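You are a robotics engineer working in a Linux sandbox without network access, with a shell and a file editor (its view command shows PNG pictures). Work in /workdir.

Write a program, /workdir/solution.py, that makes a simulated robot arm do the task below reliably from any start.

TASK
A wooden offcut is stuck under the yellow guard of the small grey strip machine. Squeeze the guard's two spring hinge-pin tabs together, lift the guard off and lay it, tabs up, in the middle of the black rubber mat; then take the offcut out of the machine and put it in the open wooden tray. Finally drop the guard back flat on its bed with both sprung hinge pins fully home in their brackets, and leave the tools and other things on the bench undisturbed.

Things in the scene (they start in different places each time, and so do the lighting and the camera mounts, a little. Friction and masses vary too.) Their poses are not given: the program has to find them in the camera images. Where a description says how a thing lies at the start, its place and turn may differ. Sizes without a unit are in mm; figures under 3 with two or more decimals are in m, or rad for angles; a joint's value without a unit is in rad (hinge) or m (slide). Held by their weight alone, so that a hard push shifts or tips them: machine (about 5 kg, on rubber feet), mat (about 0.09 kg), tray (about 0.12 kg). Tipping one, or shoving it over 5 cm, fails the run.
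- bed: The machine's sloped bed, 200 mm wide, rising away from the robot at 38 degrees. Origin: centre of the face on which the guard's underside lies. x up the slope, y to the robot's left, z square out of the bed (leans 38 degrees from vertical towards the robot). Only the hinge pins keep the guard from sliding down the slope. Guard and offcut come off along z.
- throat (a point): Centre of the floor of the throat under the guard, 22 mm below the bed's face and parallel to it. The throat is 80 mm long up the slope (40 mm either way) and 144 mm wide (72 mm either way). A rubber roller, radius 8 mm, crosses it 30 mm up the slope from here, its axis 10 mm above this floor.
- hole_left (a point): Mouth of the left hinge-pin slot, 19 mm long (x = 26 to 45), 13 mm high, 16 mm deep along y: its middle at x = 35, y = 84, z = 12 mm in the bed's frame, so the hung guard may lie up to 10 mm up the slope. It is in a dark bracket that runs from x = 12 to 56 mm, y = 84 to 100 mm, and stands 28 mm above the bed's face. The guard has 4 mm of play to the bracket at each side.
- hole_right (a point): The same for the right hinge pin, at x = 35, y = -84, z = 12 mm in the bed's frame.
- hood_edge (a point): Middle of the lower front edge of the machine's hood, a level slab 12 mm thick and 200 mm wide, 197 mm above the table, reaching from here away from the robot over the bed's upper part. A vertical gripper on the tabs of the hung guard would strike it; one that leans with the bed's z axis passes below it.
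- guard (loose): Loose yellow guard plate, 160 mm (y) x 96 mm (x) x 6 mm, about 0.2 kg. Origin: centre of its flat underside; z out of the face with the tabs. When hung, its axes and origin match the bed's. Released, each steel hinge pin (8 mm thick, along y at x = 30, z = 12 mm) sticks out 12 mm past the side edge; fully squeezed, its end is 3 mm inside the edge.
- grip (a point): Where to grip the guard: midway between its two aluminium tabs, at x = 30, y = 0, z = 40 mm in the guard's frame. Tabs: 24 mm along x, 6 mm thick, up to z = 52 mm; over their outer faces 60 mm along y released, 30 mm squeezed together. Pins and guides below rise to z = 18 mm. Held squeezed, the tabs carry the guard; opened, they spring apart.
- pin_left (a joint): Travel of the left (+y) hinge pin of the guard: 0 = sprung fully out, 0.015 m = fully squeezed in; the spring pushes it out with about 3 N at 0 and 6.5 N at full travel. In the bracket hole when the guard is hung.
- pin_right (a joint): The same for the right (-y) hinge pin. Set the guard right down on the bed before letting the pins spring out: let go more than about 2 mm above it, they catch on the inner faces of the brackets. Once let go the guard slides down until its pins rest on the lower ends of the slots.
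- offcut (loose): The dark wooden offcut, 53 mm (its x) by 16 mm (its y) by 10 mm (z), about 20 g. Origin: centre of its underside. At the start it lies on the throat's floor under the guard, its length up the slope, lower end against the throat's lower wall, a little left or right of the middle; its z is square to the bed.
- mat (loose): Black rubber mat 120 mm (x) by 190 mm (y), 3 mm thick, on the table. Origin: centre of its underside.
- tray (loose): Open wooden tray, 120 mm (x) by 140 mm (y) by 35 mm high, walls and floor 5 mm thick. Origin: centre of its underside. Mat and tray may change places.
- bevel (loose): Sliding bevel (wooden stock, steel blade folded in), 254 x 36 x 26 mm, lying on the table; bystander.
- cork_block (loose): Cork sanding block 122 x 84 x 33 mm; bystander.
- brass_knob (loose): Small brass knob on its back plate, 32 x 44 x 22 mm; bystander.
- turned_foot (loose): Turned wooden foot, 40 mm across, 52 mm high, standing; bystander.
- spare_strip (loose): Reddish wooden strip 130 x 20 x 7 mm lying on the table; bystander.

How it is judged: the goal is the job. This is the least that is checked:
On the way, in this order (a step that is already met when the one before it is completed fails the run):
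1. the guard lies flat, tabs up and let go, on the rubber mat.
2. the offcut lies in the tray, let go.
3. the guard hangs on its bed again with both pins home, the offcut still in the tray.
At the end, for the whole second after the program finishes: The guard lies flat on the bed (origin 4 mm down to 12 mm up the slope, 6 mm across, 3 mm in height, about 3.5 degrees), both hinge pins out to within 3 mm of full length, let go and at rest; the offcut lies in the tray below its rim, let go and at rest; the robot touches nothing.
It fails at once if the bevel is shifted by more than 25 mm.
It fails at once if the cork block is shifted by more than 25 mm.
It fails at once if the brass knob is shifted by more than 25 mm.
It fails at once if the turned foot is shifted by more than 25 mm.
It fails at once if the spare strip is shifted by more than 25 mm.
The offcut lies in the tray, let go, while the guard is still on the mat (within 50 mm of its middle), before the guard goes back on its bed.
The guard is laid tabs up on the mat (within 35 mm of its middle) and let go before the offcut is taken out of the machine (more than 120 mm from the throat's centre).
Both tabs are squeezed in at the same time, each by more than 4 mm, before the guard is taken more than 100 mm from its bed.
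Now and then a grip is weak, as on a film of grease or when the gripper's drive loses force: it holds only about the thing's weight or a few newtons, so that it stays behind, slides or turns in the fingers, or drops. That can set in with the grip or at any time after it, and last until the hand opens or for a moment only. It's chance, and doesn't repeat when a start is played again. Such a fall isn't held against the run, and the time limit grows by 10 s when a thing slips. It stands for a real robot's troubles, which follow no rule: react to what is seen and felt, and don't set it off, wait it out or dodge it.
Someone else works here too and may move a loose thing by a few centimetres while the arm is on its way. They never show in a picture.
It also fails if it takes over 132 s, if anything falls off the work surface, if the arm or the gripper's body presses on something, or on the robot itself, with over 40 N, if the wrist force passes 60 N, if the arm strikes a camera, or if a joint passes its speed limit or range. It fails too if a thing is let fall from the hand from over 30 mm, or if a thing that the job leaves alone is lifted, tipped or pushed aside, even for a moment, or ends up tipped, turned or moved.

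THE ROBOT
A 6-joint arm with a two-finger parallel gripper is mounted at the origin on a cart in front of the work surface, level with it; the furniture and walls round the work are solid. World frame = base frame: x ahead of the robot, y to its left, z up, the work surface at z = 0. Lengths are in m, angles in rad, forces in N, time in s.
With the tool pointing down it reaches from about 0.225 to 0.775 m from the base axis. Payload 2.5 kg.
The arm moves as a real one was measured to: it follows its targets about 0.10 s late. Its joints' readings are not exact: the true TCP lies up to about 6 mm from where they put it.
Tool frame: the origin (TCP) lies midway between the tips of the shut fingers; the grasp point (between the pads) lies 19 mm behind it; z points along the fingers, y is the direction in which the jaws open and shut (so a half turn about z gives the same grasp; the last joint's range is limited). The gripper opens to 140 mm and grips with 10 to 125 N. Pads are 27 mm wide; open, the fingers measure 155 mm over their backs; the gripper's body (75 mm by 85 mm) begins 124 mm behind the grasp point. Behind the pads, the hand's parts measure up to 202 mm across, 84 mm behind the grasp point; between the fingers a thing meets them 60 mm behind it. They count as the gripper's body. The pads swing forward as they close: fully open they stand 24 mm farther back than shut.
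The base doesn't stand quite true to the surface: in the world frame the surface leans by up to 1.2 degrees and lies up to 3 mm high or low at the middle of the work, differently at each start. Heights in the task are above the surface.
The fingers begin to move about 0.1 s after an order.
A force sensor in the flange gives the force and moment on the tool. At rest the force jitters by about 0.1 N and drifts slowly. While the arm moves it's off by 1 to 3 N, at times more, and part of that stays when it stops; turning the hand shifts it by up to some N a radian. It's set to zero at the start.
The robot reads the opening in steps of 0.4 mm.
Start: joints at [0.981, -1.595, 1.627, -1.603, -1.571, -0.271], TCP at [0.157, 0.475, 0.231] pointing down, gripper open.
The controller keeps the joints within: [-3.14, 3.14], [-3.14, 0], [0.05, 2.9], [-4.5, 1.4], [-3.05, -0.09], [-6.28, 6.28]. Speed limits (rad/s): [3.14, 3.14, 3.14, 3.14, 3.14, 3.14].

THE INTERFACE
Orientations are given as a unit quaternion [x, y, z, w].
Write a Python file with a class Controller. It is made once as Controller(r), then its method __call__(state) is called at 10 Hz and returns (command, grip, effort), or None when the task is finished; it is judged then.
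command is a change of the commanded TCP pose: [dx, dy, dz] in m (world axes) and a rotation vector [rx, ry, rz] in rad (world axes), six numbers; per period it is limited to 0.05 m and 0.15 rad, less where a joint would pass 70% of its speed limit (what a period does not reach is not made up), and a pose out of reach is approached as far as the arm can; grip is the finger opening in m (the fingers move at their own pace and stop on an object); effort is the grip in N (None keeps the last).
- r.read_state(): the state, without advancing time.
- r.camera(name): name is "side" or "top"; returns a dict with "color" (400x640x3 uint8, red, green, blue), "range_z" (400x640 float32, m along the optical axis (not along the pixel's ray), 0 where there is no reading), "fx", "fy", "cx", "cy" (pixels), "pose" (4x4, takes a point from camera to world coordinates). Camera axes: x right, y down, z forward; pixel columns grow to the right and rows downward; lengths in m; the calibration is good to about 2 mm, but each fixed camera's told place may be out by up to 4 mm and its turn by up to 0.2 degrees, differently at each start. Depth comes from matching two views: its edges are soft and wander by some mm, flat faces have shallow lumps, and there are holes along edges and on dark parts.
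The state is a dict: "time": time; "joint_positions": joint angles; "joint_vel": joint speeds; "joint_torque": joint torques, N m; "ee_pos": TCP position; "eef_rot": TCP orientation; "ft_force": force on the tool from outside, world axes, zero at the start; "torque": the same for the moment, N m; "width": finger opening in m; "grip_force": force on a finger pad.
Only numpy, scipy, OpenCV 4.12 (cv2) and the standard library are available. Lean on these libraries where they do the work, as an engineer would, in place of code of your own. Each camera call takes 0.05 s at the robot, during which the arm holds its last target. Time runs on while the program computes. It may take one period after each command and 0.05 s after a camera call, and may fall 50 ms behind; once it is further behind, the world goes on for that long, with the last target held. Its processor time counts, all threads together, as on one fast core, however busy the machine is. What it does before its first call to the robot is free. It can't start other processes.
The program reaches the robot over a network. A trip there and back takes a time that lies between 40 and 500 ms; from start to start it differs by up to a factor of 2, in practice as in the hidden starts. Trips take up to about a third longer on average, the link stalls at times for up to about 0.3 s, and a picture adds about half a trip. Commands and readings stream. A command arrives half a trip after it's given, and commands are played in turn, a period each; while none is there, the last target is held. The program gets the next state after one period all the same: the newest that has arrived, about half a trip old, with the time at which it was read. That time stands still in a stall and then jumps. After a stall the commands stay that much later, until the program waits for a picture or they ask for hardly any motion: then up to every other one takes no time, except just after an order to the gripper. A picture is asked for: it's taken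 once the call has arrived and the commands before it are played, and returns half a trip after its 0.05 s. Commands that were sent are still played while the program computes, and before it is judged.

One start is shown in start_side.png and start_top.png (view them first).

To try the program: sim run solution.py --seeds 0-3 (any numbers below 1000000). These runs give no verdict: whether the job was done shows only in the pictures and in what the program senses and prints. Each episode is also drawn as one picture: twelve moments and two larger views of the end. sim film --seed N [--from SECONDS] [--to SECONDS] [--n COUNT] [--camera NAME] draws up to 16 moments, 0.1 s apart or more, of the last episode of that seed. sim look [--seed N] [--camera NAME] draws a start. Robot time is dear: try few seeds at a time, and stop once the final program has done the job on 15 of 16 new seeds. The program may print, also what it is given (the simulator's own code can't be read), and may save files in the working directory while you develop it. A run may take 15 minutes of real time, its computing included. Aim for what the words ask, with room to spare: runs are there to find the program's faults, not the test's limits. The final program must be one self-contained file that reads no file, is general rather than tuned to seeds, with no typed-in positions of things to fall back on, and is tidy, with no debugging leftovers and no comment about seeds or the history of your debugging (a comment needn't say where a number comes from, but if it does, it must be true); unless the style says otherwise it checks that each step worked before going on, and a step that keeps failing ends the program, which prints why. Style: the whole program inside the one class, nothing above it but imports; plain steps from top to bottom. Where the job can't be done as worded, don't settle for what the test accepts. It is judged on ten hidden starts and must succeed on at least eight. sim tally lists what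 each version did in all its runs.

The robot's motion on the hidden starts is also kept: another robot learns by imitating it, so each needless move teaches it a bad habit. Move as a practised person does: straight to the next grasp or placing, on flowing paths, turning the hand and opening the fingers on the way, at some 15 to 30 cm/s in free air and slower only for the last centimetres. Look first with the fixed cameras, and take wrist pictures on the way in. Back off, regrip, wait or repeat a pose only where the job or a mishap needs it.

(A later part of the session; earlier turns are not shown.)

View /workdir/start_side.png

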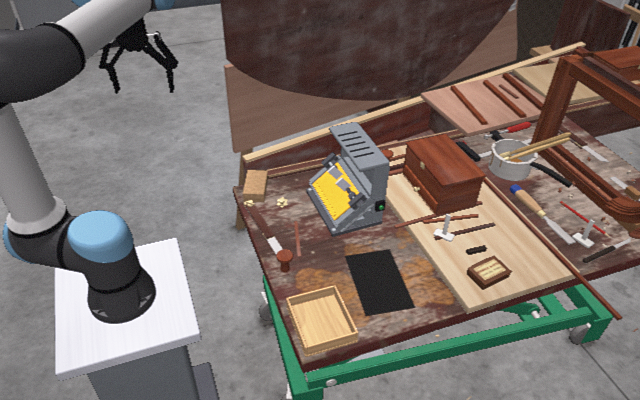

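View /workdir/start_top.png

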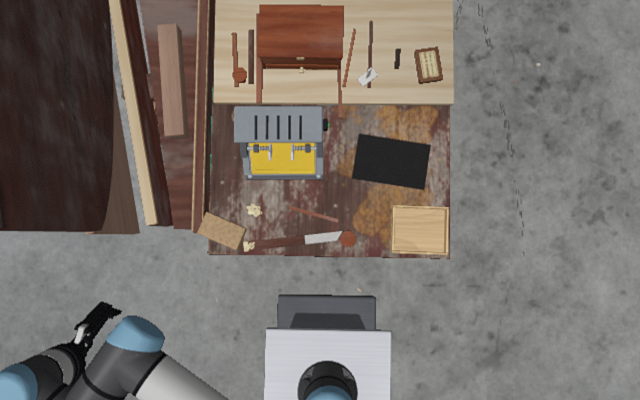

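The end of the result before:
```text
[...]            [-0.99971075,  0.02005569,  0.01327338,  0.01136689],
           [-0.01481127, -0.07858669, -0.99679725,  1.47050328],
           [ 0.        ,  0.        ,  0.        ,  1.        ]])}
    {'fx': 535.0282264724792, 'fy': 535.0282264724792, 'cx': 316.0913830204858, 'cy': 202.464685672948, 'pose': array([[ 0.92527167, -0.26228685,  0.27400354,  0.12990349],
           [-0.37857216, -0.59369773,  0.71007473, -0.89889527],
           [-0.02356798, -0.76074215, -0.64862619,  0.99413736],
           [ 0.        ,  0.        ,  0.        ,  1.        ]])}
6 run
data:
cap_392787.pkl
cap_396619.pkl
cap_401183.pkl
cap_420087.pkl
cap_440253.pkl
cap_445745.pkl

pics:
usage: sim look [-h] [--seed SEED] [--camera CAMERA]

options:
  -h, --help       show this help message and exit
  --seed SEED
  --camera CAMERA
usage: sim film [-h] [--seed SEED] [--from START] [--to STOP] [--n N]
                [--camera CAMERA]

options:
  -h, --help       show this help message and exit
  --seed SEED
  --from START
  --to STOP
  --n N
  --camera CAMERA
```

```bash
cd /workdir; i=0; for n in 420087 445745 401183 392787 440253 396619; do mv data/cap_$n.pkl data/s$i.pkl; i=$((i+1)); done
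cat > dev/v.py <<'E'
import pickle,numpy as np,cv2
rows=[];rows2=[];al=[]
for i in range(6):
    d=pickle.load(open(f'data/s{i}.pkl','rb'))
    al.append(np.hstack([d['top']['color'][60:300,170:490],d['side']['color'][110:350,200:520]]))
    if i<2:
      r=[];r2=[]
      for n,(x,y) in(('top',(215,90)),('side',(280,120))):
        c=d[n]
        hsv=cv2.cvtColor(c['color'],cv2.COLOR_RGB2HSV)
        m=((hsv[...,0]>20)&(hsv[...,0]<32)&(hsv[...,1]>180)&(hsv[...,2]>130))
        yy,xx=np.nonzero(m);x=int(np.median(xx))-60;y=int(np.median(yy))-70
        r.append(cv2.resize(c['color'][y:y+120,x:x+120],None,fx=6,fy=6,interpolation=cv2.INTER_CUBIC)[...,::-1])
        z=c['range_z'][y:y+120,x:x+120];zm=np.median(z[60:80,50:70])
        im=cv2.applyColorMap(np.clip((z-zm)*1000+128,0,255).astype('u1'),cv2.COLORMAP_TURBO);im[z==0]=0
        r2.append(cv2.resize(im,None,fx=6,fy=6,interpolation=cv2.INTER_NEAREST))
      cv2.imwrite(f'dev/z{i}.png',np.vstack([np.hstack(r),np.hstack(r2)]))
cv2.imwrite('dev/all.png',cv2.resize(np.vstack([np.hstack(al[i:i+2]) for i in(0,2,4)])[...,::-1],None,fx=1.5,fy=1.5))
E
python3 dev/v.py
```

View /workdir/dev/all.png

View /workdir/dev/z0.png

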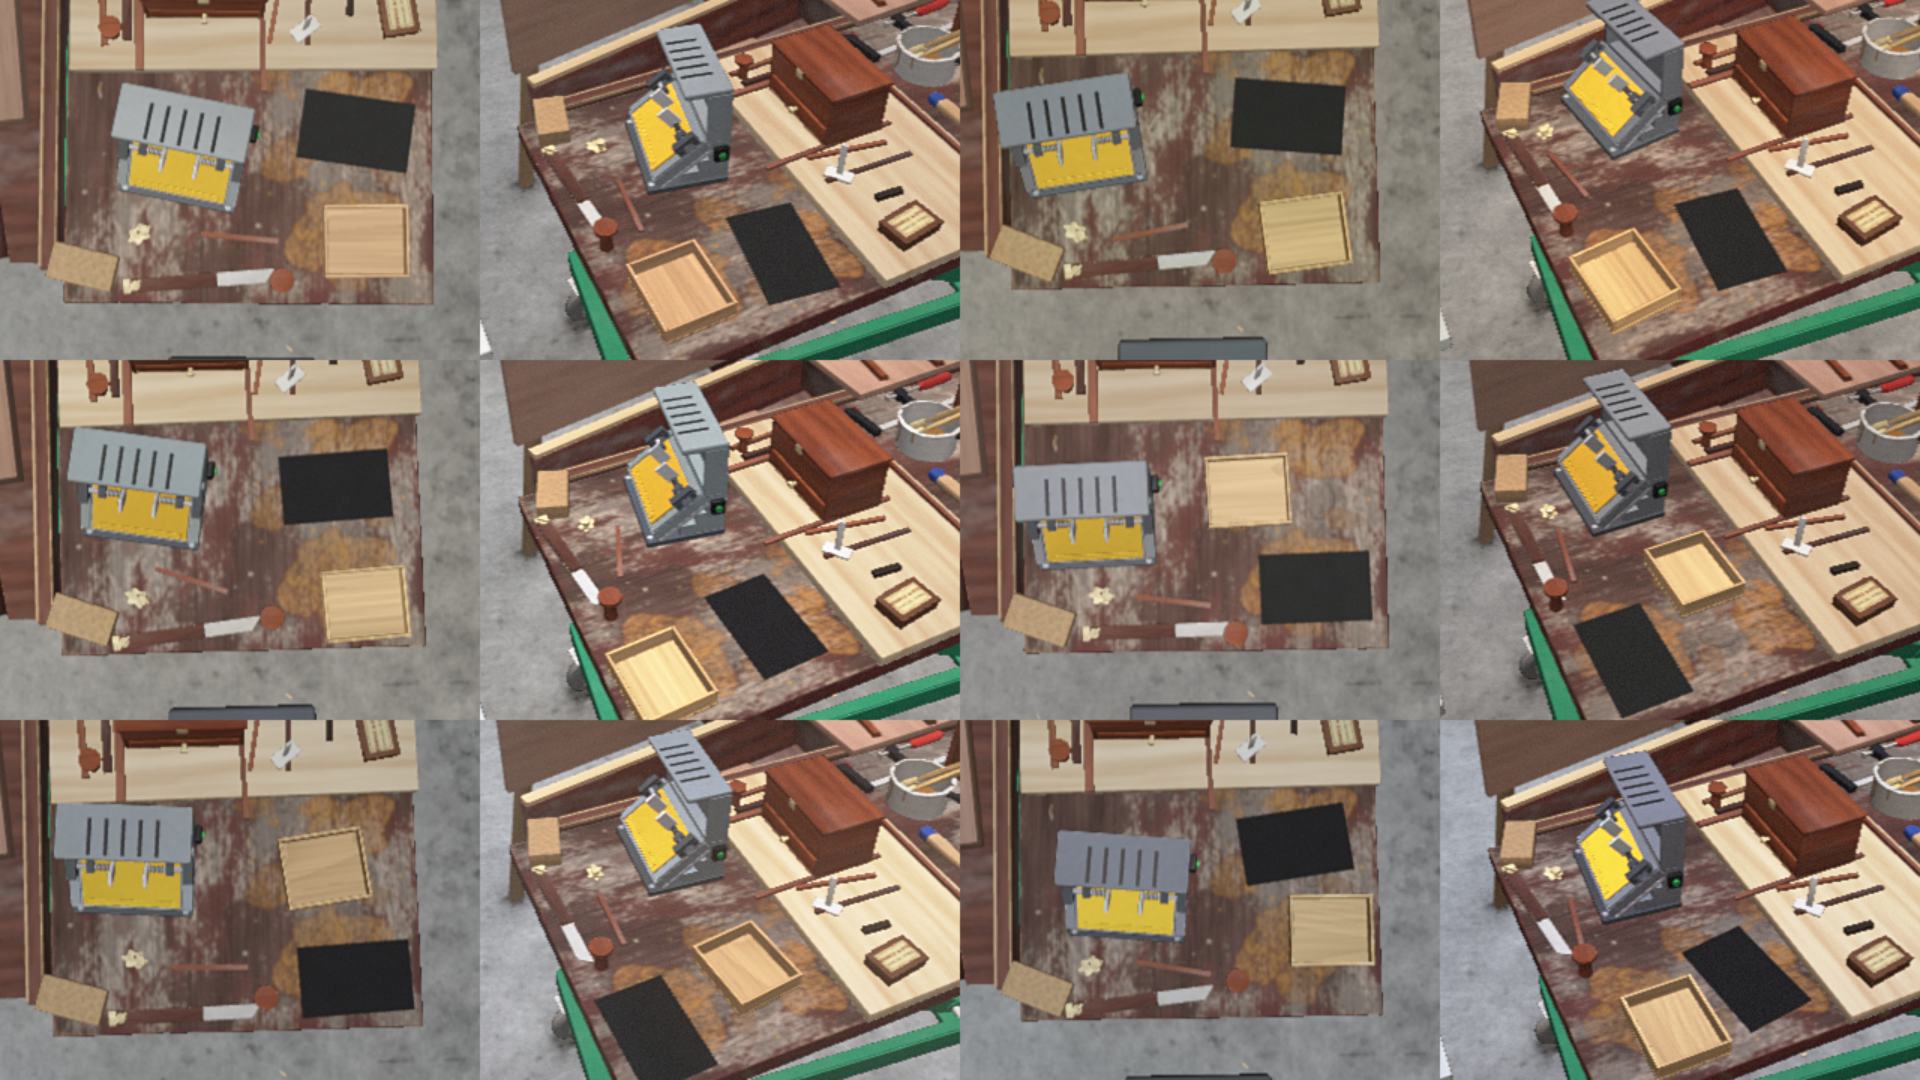

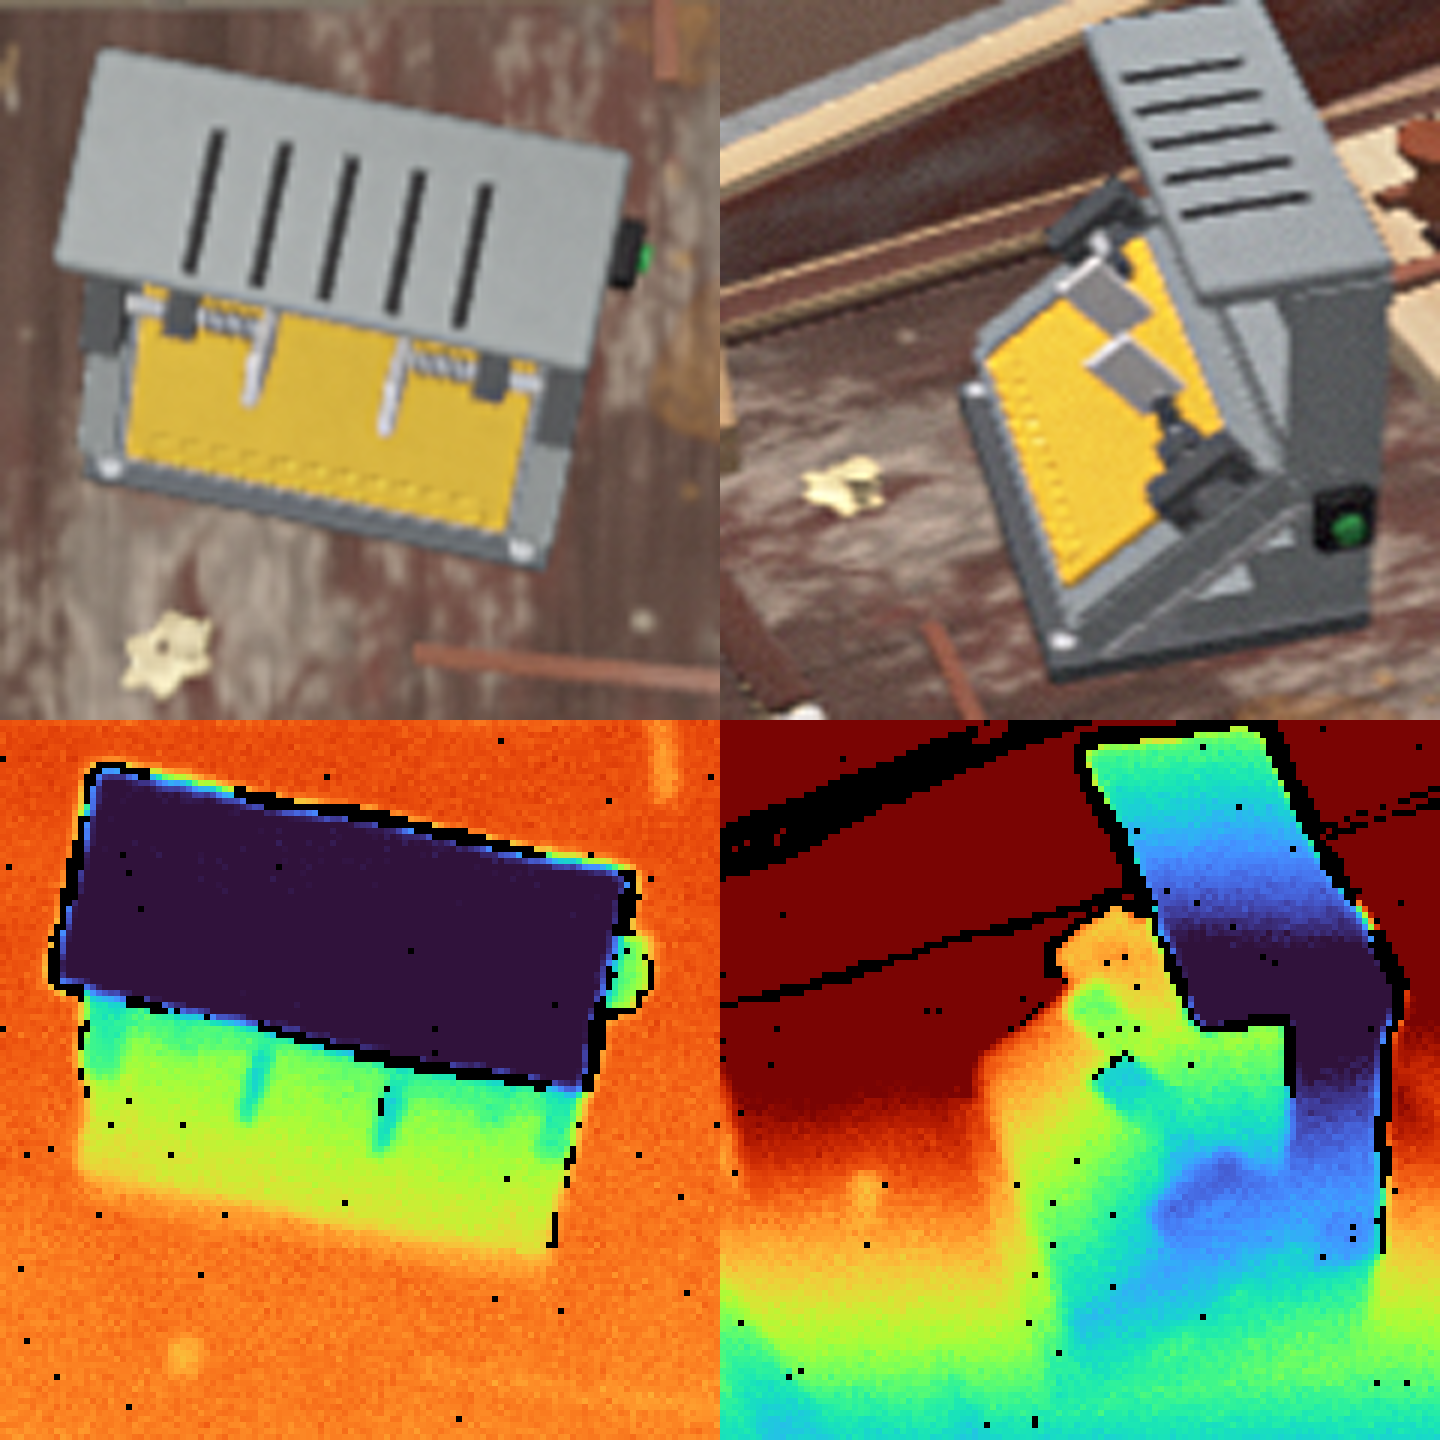

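```bash
cd /workdir; cat > dev/u.py <<'E'
import pickle,numpy as np,cv2
np.set_printoptions(precision=4,suppress=True,linewidth=170)
def cloud(c):
    v,u=np.mgrid[:400,:640];z=c['range_z']
    p=np.dstack([(u-c['cx'])/c['fx']*z,(v-c['cy'])/c['fy']*z,z])
    return p@c['pose'][:3,:3].T+c['pose'][:3,3]
E
cat > dev/v2.py <<'E'
from u import *
ims=[]
for i in range(6):
    d=pickle.load(open(f'data/s{i}.pkl','rb'));row=[]
    for n in('top','side','top2'):
        c=d[n];P=cloud(c);ok=(c['range_z']>0)&(P[...,0]>.3)&(P[...,0]<.68)&(abs(P[...,1])<.3)
        p=P[ok];k=abs(p[:,2])<.02
        for t in(.01,.006,.004,.004):
            A=np.c_[p[:,:2]-[.5,0],np.ones(len(p))];co=np.linalg.lstsq(A[k],p[k,2],rcond=None)[0];r=p[:,2]-A@co;k=abs(r)<t
        h=P[...,2]-((P[...,0]-.5)*co[0]+P[...,1]*co[1]+co[2])
        hsv=cv2.cvtColor(c['color'],cv2.COLOR_RGB2HSV)
        m=((hsv[...,0]>20)&(hsv[...,0]<32)&(hsv[...,1]>160)&(hsv[...,2]>130))&ok
        m=cv2.erode(m.astype('u1'),np.ones((3,3)))>0
        g=P[m];nrm=np.linalg.svd(g-g.mean(0),full_matrices=False)
        hood=ok&(abs(h-.209)<.01)
        blk=ok&(hsv[...,2]<50)&(abs(h)<.01)
        print(i,n,co,r[k].std().round(4),'guard',g.mean(0),np.degrees(np.arccos(abs(nrm[2][2,2]))).round(1),(nrm[1][2]/len(g)**.5).round(4),np.median(hsv[m],0),'hood',np.median(h[hood]).round(4),'mat',np.median(h[blk]).round(4),np.median(hsv[blk],0))
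        if n!='top2':
          im=cv2.applyColorMap(np.clip(h*5000+50,0,255).astype('u1'),cv2.COLORMAP_TURBO);im[c['range_z']==0]=0
          row.append(im[60:300,170:490] if n=='top' else im[110:350,200:520])
    ims.append(np.hstack(row))
cv2.imwrite('dev/all.png',cv2.resize(np.vstack(ims[:2]),None,fx=2.5,fy=2.5,interpolation=0))
E
PYTHONPATH=dev python3 dev/v2.py
```

View /workdir/dev/all.png

```text
Traceback (most recent call last):
  File "/workdir/dev/v2.py", line 1, in <module>
    from u import *
  File "/workdir/dev/u.py", line 1, in <module>
    import pickle,numpy as np,cv2
ModuleNotFoundError: No module named 'cv2'
```

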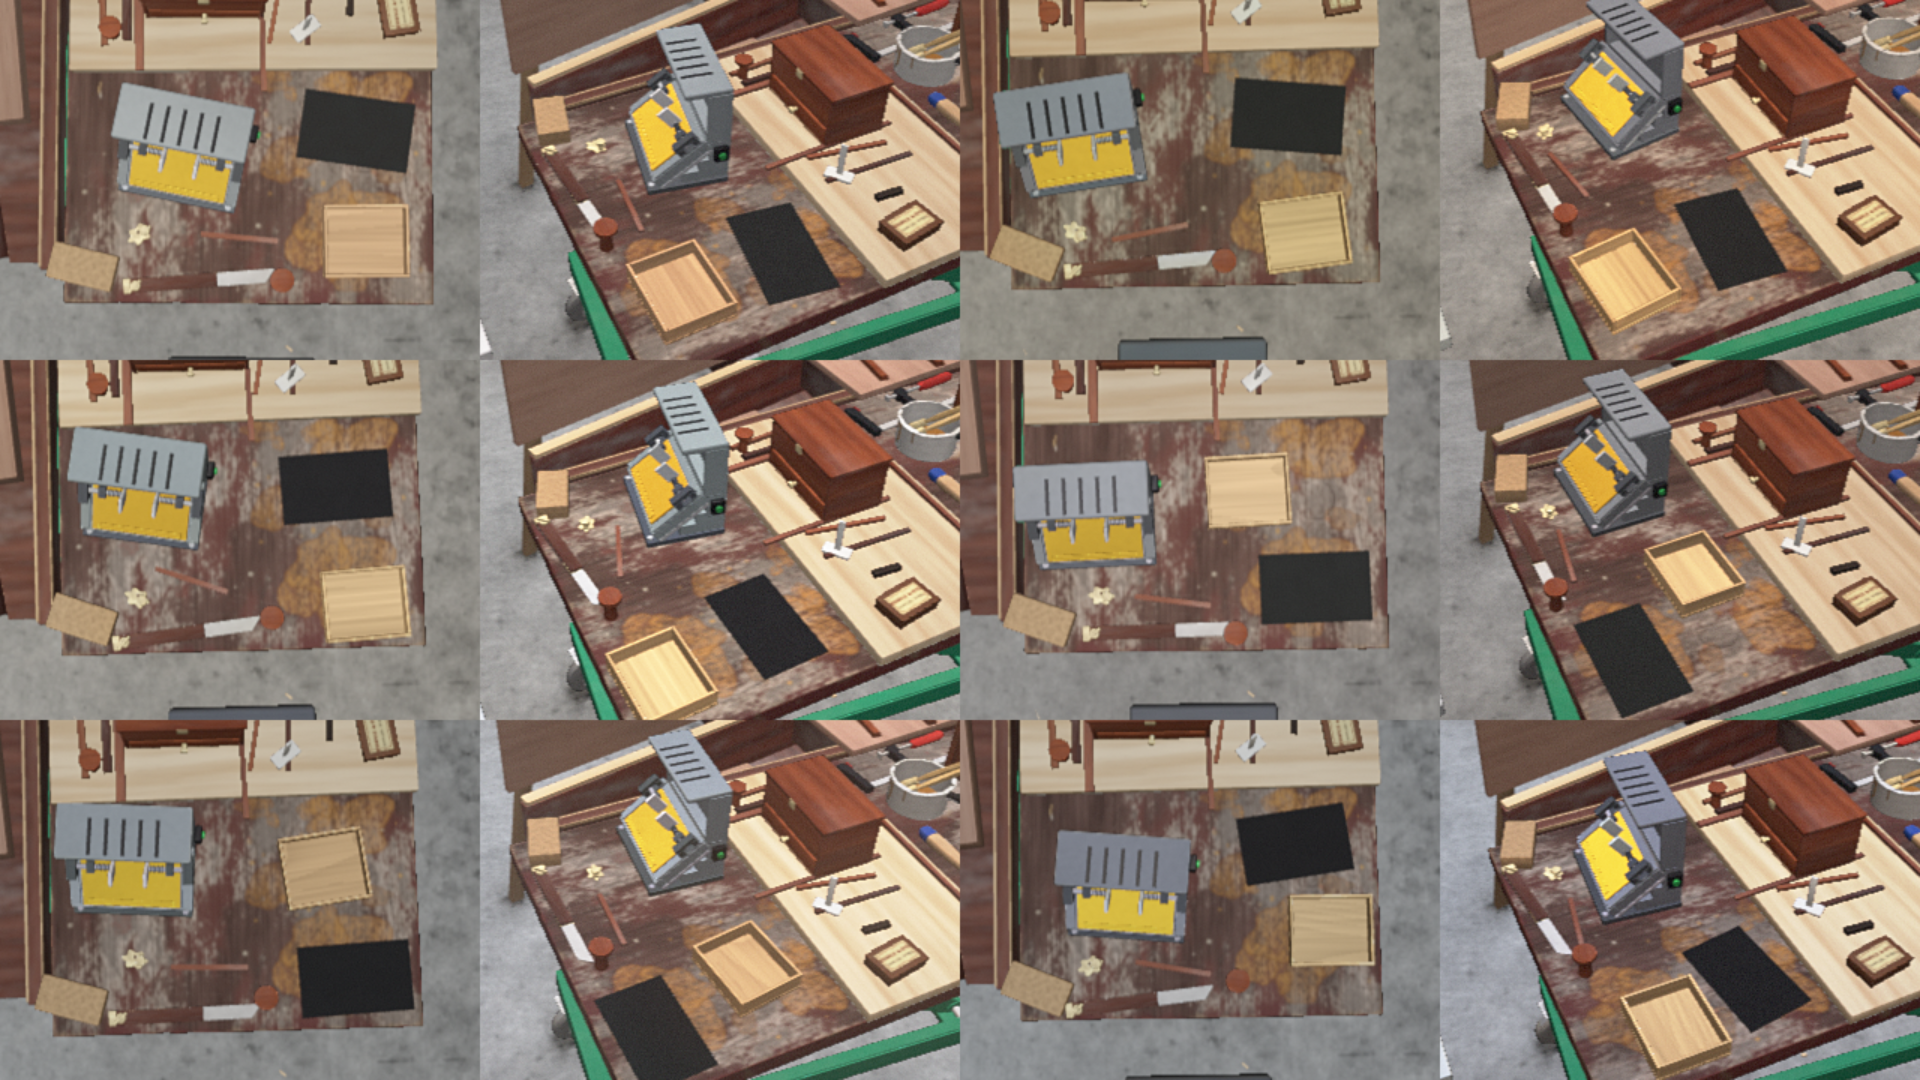

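```bash
cd /workdir; python3 dev/v2.py
```

View /workdir/dev/all.png

```text
0 top [-0.003   0.0066  0.007 ] 0.0021 guard [0.5463 0.1175 0.072 ] 38.2 0.0025 [ 23. 179. 216.] hood 0.2087 mat 0.0011 [30. 11. 48.]
0 side [ 0.0003  0.0102 -0.001 ] 0.0021 guard [0.5407 0.1168 0.0621] 37.1 0.0023 [ 23. 186. 244.] hood 0.2077 mat 0.0015 [60. 17. 46.]
0 top2 [-0.0017  0.0075  0.0072] 0.0021 guard [0.5461 0.1172 0.0709] 39.5 0.0026 [ 23. 179. 216.] hood 0.2083 mat 0.0012 [30. 11. 48.]
1 top [-0.0216 -0.0009 -0.0034] 0.0022 guard [0.5409 0.1887 0.0583] 35.1 0.0028 [ 23. 183. 209.] hood 0.2096 mat 0.0018 [36. 18. 44.]
1 side [-0.0155 -0.0058  0.0005] 0.0021 guard [0.5434 0.1757 0.0607] 34.7 0.0026 [ 23.  187.5 246. ] hood 0.2086 mat 0.0018 [25. 23. 45.]
1 top2 [-0.0205 -0.0011 -0.0033] 0.0021 guard [0.5406 0.1905 0.0584] 37.6 0.0027 [ 23. 183. 209.] hood 0.2094 mat 0.0014 [38. 18. 43.]
2 top [0.0035 0.0124 0.0022] 0.0021 guard [0.5673 0.1685 0.0684] 37.1 0.0028 [ 22. 185. 200.] hood 0.2086 mat 0.0017 [120.  12.  41.]
2 side [0.0044 0.0147 0.0015] 0.0021 guard [0.5631 0.169  0.0663] 38.0 0.0021 [ 22. 190. 237.] hood 0.2088 mat 0.0013 [128.  19.  44.]
2 top2 [0.0019 0.011  0.0023] 0.0021 guard [0.5673 0.1668 0.0683] 37.9 0.0029 [ 22. 185. 200.] hood 0.2089 mat 0.0016 [120.  12.  41.]
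3 top [ 0.018   0.0014 -0.0004] 0.0022 guard [0.5179 0.1823 0.0629] 42.4 0.0027 [ 22. 182. 197.] hood 0.2087 mat 0.0019 [40.  6. 48.]
3 side [ 0.0207  0.0026 -0.0036] 0.002 guard [0.5287 0.1916 0.0662] 36.9 0.0023 [ 21. 192. 228.] hood 0.2075 mat 0.0016 [60. 17. 45.]
3 top2 [ 0.0173  0.0015 -0.0002] 0.0022 guard [0.5178 0.1823 0.0628] 39.8 0.0026 [ 22. 182. 197.] hood 0.2087 mat 0.0017 [30.  6. 48.]
4 top [-0.0184 -0.0054  0.0012] 0.0021 guard [0.5741 0.1746 0.0634] 37.6 0.0027 [ 24. 182. 195.] hood 0.2092 mat 0.0013 [113.  15.  35.]
4 side [-0.0141 -0.0065  0.003 ] 0.002 guard [0.5728 0.1641 0.0608] 37.0 0.0027 [ 24. 179. 242.] hood 0.2083 mat 0.0012 [45. 16. 47.]
4 top2 [-0.0151 -0.0052  0.0014] 0.0021 guard [0.5742 0.1732 0.0634] 36.9 0.0028 [ 24. 182. 195.] hood 0.2084 mat 0.0013 [120.  15.  36.]
5 top [ 0.0009  0.0134 -0.0048] 0.0022 guard [0.5117 0.1267 0.0611] 38.1 0.003 [ 25. 176. 215.] hood 0.2091 mat 0.0011 [120.  14.  36.]
5 side [0.0037 0.0172 0.0038] 0.002 guard [0.5076 0.116  0.0679] 37.2 0.0023 [ 26. 181. 250.] hood 0.2058 mat 0.0009 [125.  28.  39.]
5 top2 [ 0.0014  0.0139 -0.0047] 0.0022 guard [0.512  0.1256 0.0611] 38.8 0.003 [ 24. 176. 215.] hood 0.2089 mat 0.001 [120.  15.  36.]
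```

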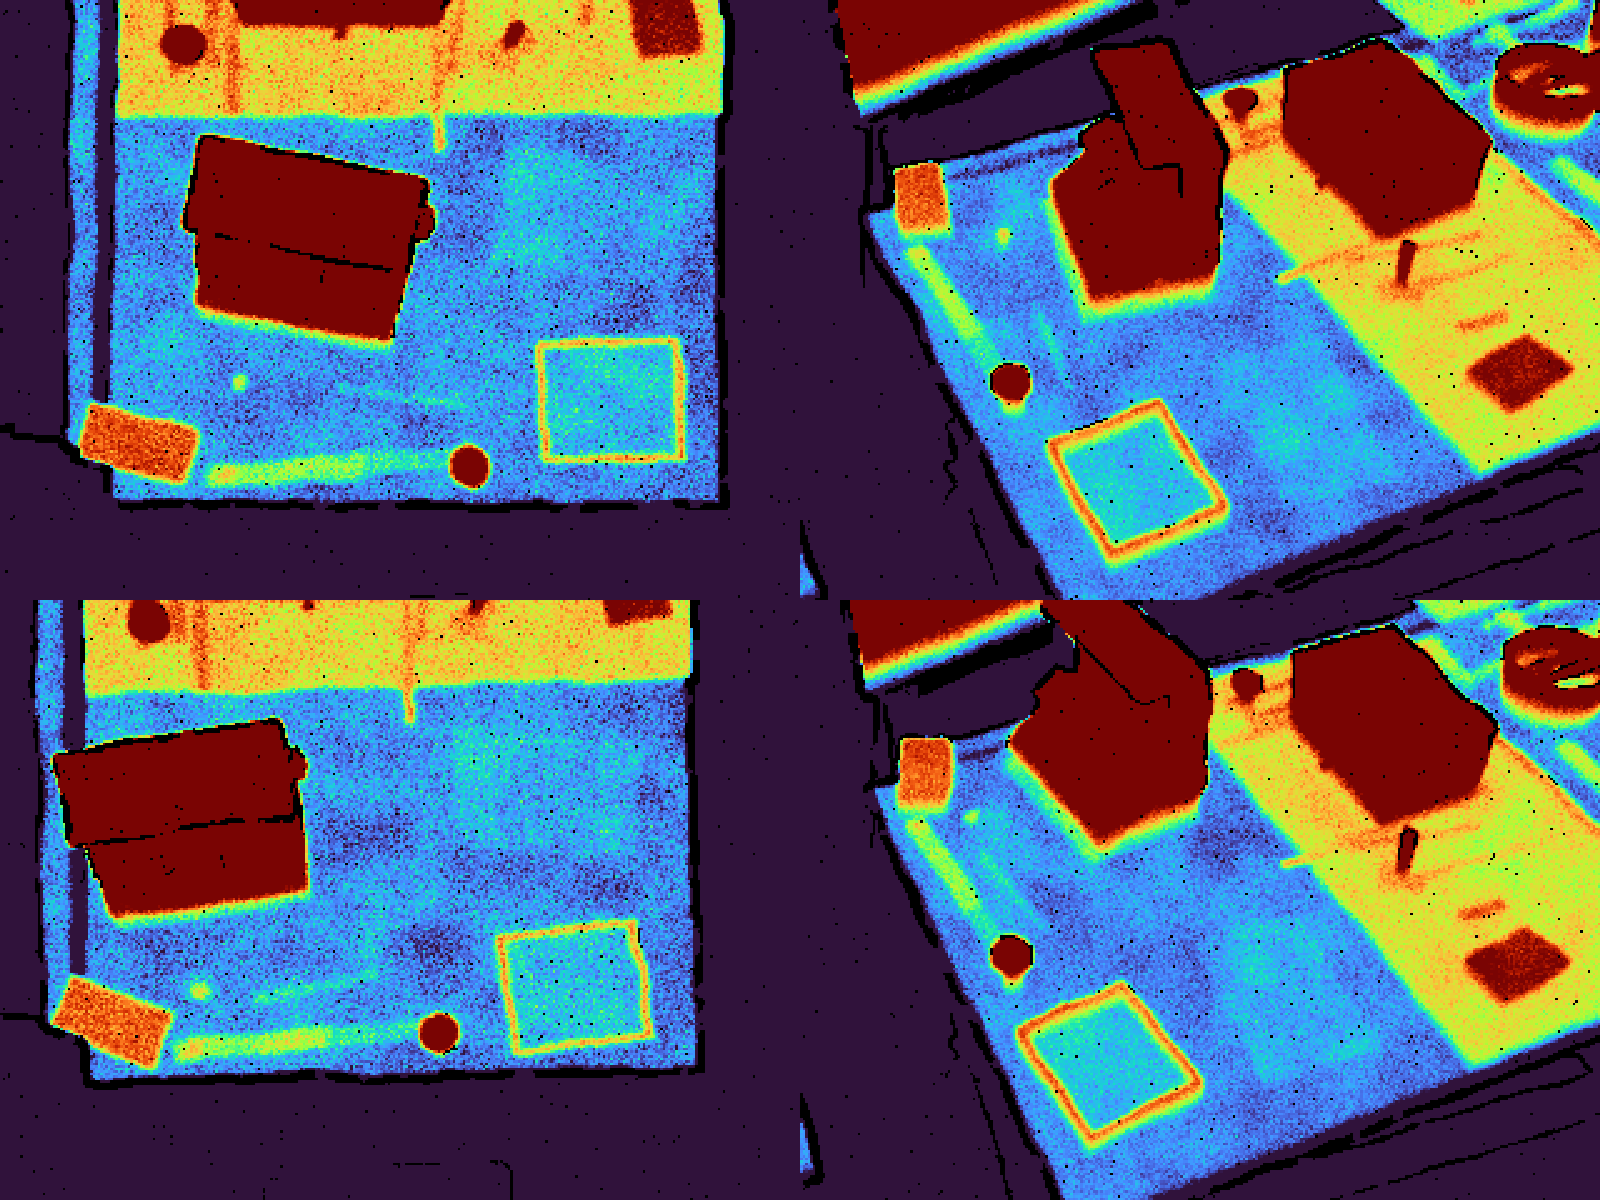

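```bash
cd /workdir; cat > dev/core.py <<'E'
import cv2
import numpy as np
from scipy.ndimage import uniform_filter1d
from scipy.optimize import least_squares
from scipy.spatial.transform import Rotation


class Core:
    SLOPE = np.radians(38)
    BED_HEIGHT = 0.066
    PLATE = ((-0.048, -0.080, 0.0), (0.048, 0.080, 0.006))

    @staticmethod
    def frame(xyz=(0, 0, 0), rotvec=(0, 0, 0)):
        pose = np.eye(4)
        pose[:3, :3] = cv2.Rodrigues(np.array(rotvec, float))[0]
        pose[:3, 3] = xyz
        return pose

    @staticmethod
    def local(pose, points):
        return (points - pose[:3, 3]) @ pose[:3, :3]

    @staticmethod
    def world(pose, points):
        return points @ pose[:3, :3].T + pose[:3, 3]

    def view(self, cam, shift=0):
        pose = cam["pose"].copy(); pose[:3, 3] += shift
        depth = cam["range_z"]
        v, u = np.indices(depth.shape, dtype=np.float32)
        rays = np.dstack([(u - cam["cx"]) / cam["fx"] * depth, (v - cam["cy"]) / cam["fy"] * depth, depth])
        xyz = cv2.transform(rays.astype(np.float32), pose[:3])
        xyz[depth == 0] = np.nan
        rgb = cam["color"].astype(np.float32)
        hsv = cv2.cvtColor(cam["color"], cv2.COLOR_RGB2HSV)
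        return dict(cam, pose=pose, xyz=xyz, rgb=rgb, hsv=hsv,
                    yellow=rgb[..., 1] - rgb[..., 2],
                    is_yellow=cv2.inRange(hsv, (17, 155, 110), (32, 255, 255)) > 0)

    def project(self, view, points):
        p = self.local(view["pose"], points)
        return p[..., :2] / p[..., 2:] * (view["fx"], view["fy"]) + (view["cx"], view["cy"])

    @staticmethod
    def sample(image, pixels, mode=cv2.INTER_LINEAR):
        return cv2.remap(image, pixels.astype(np.float32), None, mode)

    def find_table(self, points):
        p = points[(abs(points[:, 0] - .5) < .2) & (abs(points[:, 1]) < .35) & (abs(points[:, 2]) < .03)]
        A = np.c_[p[:, :2] - (.5, 0), np.ones(len(p))]
        fit = np.array([0, 0, np.median(p[:, 2])])
        for band in (.012, .008, .005, .004, .004, .004):
            keep = abs(A @ fit - p[:, 2]) < band
            fit = np.linalg.lstsq(A[keep], p[keep, 2], rcond=None)[0]
        return self.frame((.5, 0, fit[2]), (fit[1], -fit[0], 0))

    def outline(self, view, pose, box):
        """Points on a box's silhouette and the edge direction at each, in the box's frame."""
        box = np.array(box)
        eye = self.local(pose, view["pose"][:3, 3])
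        facing = np.array([eye < box[0], eye > box[1]])
        points, along = [], []
        for a in range(3):
            b, c = (a + 1) % 3, (a + 2) % 3
            for i, j in np.ndindex(2, 2):
                if facing[i, b] != facing[j, c]:
                    for t in np.arange(box[0, a] + .004, box[1, a] - .0039, .003):
                        points.append(np.roll([t, box[i, b], box[j, c]], a))
                        along.append(np.eye(3)[a])
        return np.array(points), np.array(along)

    def edges(self, view, pose, box, channel, contrast, reach):
        points, along = self.outline(view, pose, box)
        place = self.world(pose, points)
        pixels = self.project(view, place)
        tangent = self.project(view, self.world(pose, points + 1e-3 * along)) - pixels
        normal = tangent[:, ::-1] * (1, -1) / np.linalg.norm(tangent, axis=1, keepdims=True)
        centre = self.project(view, self.world(pose, np.mean(box, 0)))
        normal *= np.sign(np.sum((pixels - centre) * normal, 1))[:, None]
        steps = np.arange(-reach - 1.5, reach + 1.51, .25)
        profile = self.sample(view[channel], pixels[:, None] + steps[:, None] * normal[:, None])
        drop = profile[:, :-12] - profile[:, 12:]
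        sharp = profile[:, 3:-9] - profile[:, 9:-3]
        best = np.argmax(sharp + drop, 1)
        rows = np.arange(len(best))
        window = profile[rows[:, None], best[:, None] + np.arange(13)]
        height = drop[rows, best]
        share = (window - window[:, -1:]) / np.maximum(height, 1e-6)[:, None]
        found = pixels + (steps[best] + .25 * (share.sum(1) - .5))[:, None] * normal
        beyond = self.sample(view["range_z"], (found + 2 * normal)[:, None], cv2.INTER_NEAREST)[:, 0]
        hidden = beyond < self.local(view["pose"], place)[:, 2] - .010
        keep = (height > contrast) & ~hidden & (best > 0) & (best < drop.shape[1] - 1)
        return points[keep], normal[keep], found[keep]

    def fit(self, views, pose, box, channel, contrast, basis, reaches=(5, 3, 2)):
        """basis: function of params -> pose"""
        x = np.zeros(len(basis))
        moved = lambda x: pose @ self.frame(*(x @ basis).reshape(2, 3))
        for reach in reaches:
            seen = [(v, *self.edges(v, moved(x), box, channel, contrast, reach)) for v in views]
            def misfit(x):
                at = moved(x)
                return np.concatenate([np.sum((self.project(v, self.world(at, p)) - q) * n, 1) for v, p, n, q in seen] + [x])
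            res = least_squares(misfit, x, loss="cauchy", f_scale=reach / 6, max_nfev=12)
            x = res.x
        self.seen = seen; self.res = res.fun
        return moved(x), int(np.sum(abs(res.fun) < .6))
E
cat > dev/t1.py <<'E'
from u import *
from core import *
import time
C=Core();ims=[]
for i in range(6):
    d=pickle.load(open(f'data/s{i}.pkl','rb'));row=[]
    for n in('top','top2','side','side2'):
        v=C.view(d[n]);T=C.find_table(v['xyz'].reshape(-1,3))
        y=v['is_yellow']&(abs(v['xyz'][...,0]-.5)<.25)&(abs(v['xyz'][...,1])<.35)
        _,lab,st,_=cv2.connectedComponentsWithStats(y.astype('u1'));y=lab==1+st[1:,4].argmax()
        p=C.local(T,v['xyz'][y])
        if n=='top':
            (cx,cy),(w,h),a=cv2.minAreaRect(p[:,:2].astype('f4'));a=np.radians((a+45)%90-45)
            B=T@C.frame((cx+.008,cy,.066),(0,0,a))@C.frame(rotvec=(0,-C.SLOPE,0))
        B0=B.copy();B0[2,3]+=.066-C.local(T,B[:3,3])[2]
        Rl=B0[:3,:3].T@T[:3,:3]
        basis=np.array([np.r_[Rl[:,0]*.02,0,0,0],np.r_[Rl[:,1]*.02,0,0,0],np.r_[0,0,0,Rl[:,2]*.2]])
        t=time.time();G,k=C.fit([v],B0,C.PLATE,'yellow',70,basis,(7,4,2,2));t=time.time()-t
        ye=cv2.erode(y.astype('u1'),np.ones((3,3)))>0
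        q=C.local(G,v['xyz'][ye])
        print(i,n,G[:3,3],np.degrees(np.arctan2(-G[0,1],G[1,1])).round(2),k,len(C.res),np.median(abs(C.res)).round(2),np.median(C.res).round(2),'z',np.median(q[:,2]).round(4),round(t,3))
        if n in('top','side'):
            c=C.project(v,G[:3,3]).astype(int)-45;im=cv2.resize(v['color'][c[1]:c[1]+90,c[0]:c[0]+90,::-1],None,fx=7,fy=7,interpolation=cv2.INTER_CUBIC)
            for pt in C.project(v,C.world(G,C.outline(v,G,C.PLATE)[0])): cv2.circle(im,tuple(((pt-c+.5)*7).astype(int)),1,(255,0,0),-1)
            for pt in C.seen[0][3]: cv2.circle(im,tuple(((pt-c+.5)*7).astype(int)),2,(0,0,255),-1)
            row.append(im)
    ims.append(np.vstack(row))
cv2.imwrite('dev/all.png',np.hstack(ims[:3]))
E
python3 dev/t1.py
```

View /workdir/dev/all.png

```text
0 top [0.5609 0.1156 0.0735] -11.33 87 87 0.06 0.05 z 0.0078 0.05
0 top2 [0.5609 0.1155 0.0738] -11.32 88 88 0.07 0.04 z 0.0068 0.035
0 side [0.5569 0.1209 0.066 ] -11.45 91 119 0.26 0.26 z 0.0058 0.041
0 side2 [0.5563 0.1212 0.0662] -12.19 100 128 0.27 0.27 z 0.0057 0.039
1 top [0.5541 0.192  0.0613] 7.68 87 87 0.05 0.02 z 0.0057 0.027
1 top2 [0.5542 0.192  0.0612] 7.66 87 87 0.05 0.02 z 0.006 0.028
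1 side [0.558  0.1822 0.0645] 7.91 122 126 0.16 0.14 z 0.0062 0.032
1 side2 [0.558  0.1824 0.0644] 7.87 122 128 0.16 0.16 z 0.0068 0.033
2 top [0.5817 0.1662 0.07  ] -9.46 81 87 0.07 0.04 z 0.0078 0.033
2 top2 [0.5817 0.1663 0.07  ] -9.48 84 88 0.07 0.05 z 0.0075 0.035
2 side [0.5795 0.1715 0.0702] -9.51 72 120 0.27 0.27 z 0.0068 0.038
2 side2 [0.5796 0.1717 0.0699] -9.36 72 121 0.28 0.28 z 0.0072 0.038
3 top [0.5327 0.1832 0.0657] 1.87 86 86 0.09 0.05 z 0.007 0.034
3 top2 [0.5327 0.1831 0.066 ] 1.88 86 86 0.08 0.05 z 0.0068 0.033
3 side [0.5342 0.1838 0.0631] 1.63 116 130 0.34 0.34 z 0.0053 0.042
3 side2 [0.534  0.1836 0.0631] 1.61 117 132 0.34 0.34 z 0.0047 0.041
4 top [0.5885 0.1734 0.0643] -4.0 75 76 0.08 0.03 z 0.0081 0.032
4 top2 [0.5885 0.1734 0.0648] -4.02 88 88 0.1 0.05 z 0.0076 0.032
4 side [0.5885 0.1689 0.0663] -4.75 104 130 0.34 0.34 z 0.0049 0.041
4 side2 [0.5883 0.1687 0.0664] -4.87 101 129 0.32 0.32 z 0.0052 0.042
5 top [0.5264 0.1255 0.0626] -5.08 84 84 0.05 0.01 z 0.0078 0.027
5 top2 [0.5264 0.1254 0.0629] -5.09 81 81 0.05 0.01 z 0.0074 0.027
5 side [0.522  0.1231 0.0717] -6.0 108 129 0.28 0.27 z 0.0054 0.034
5 side2 [0.522  0.1232 0.0716] -6.04 105 129 0.25 0.25 z 0.0052 0.038
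```

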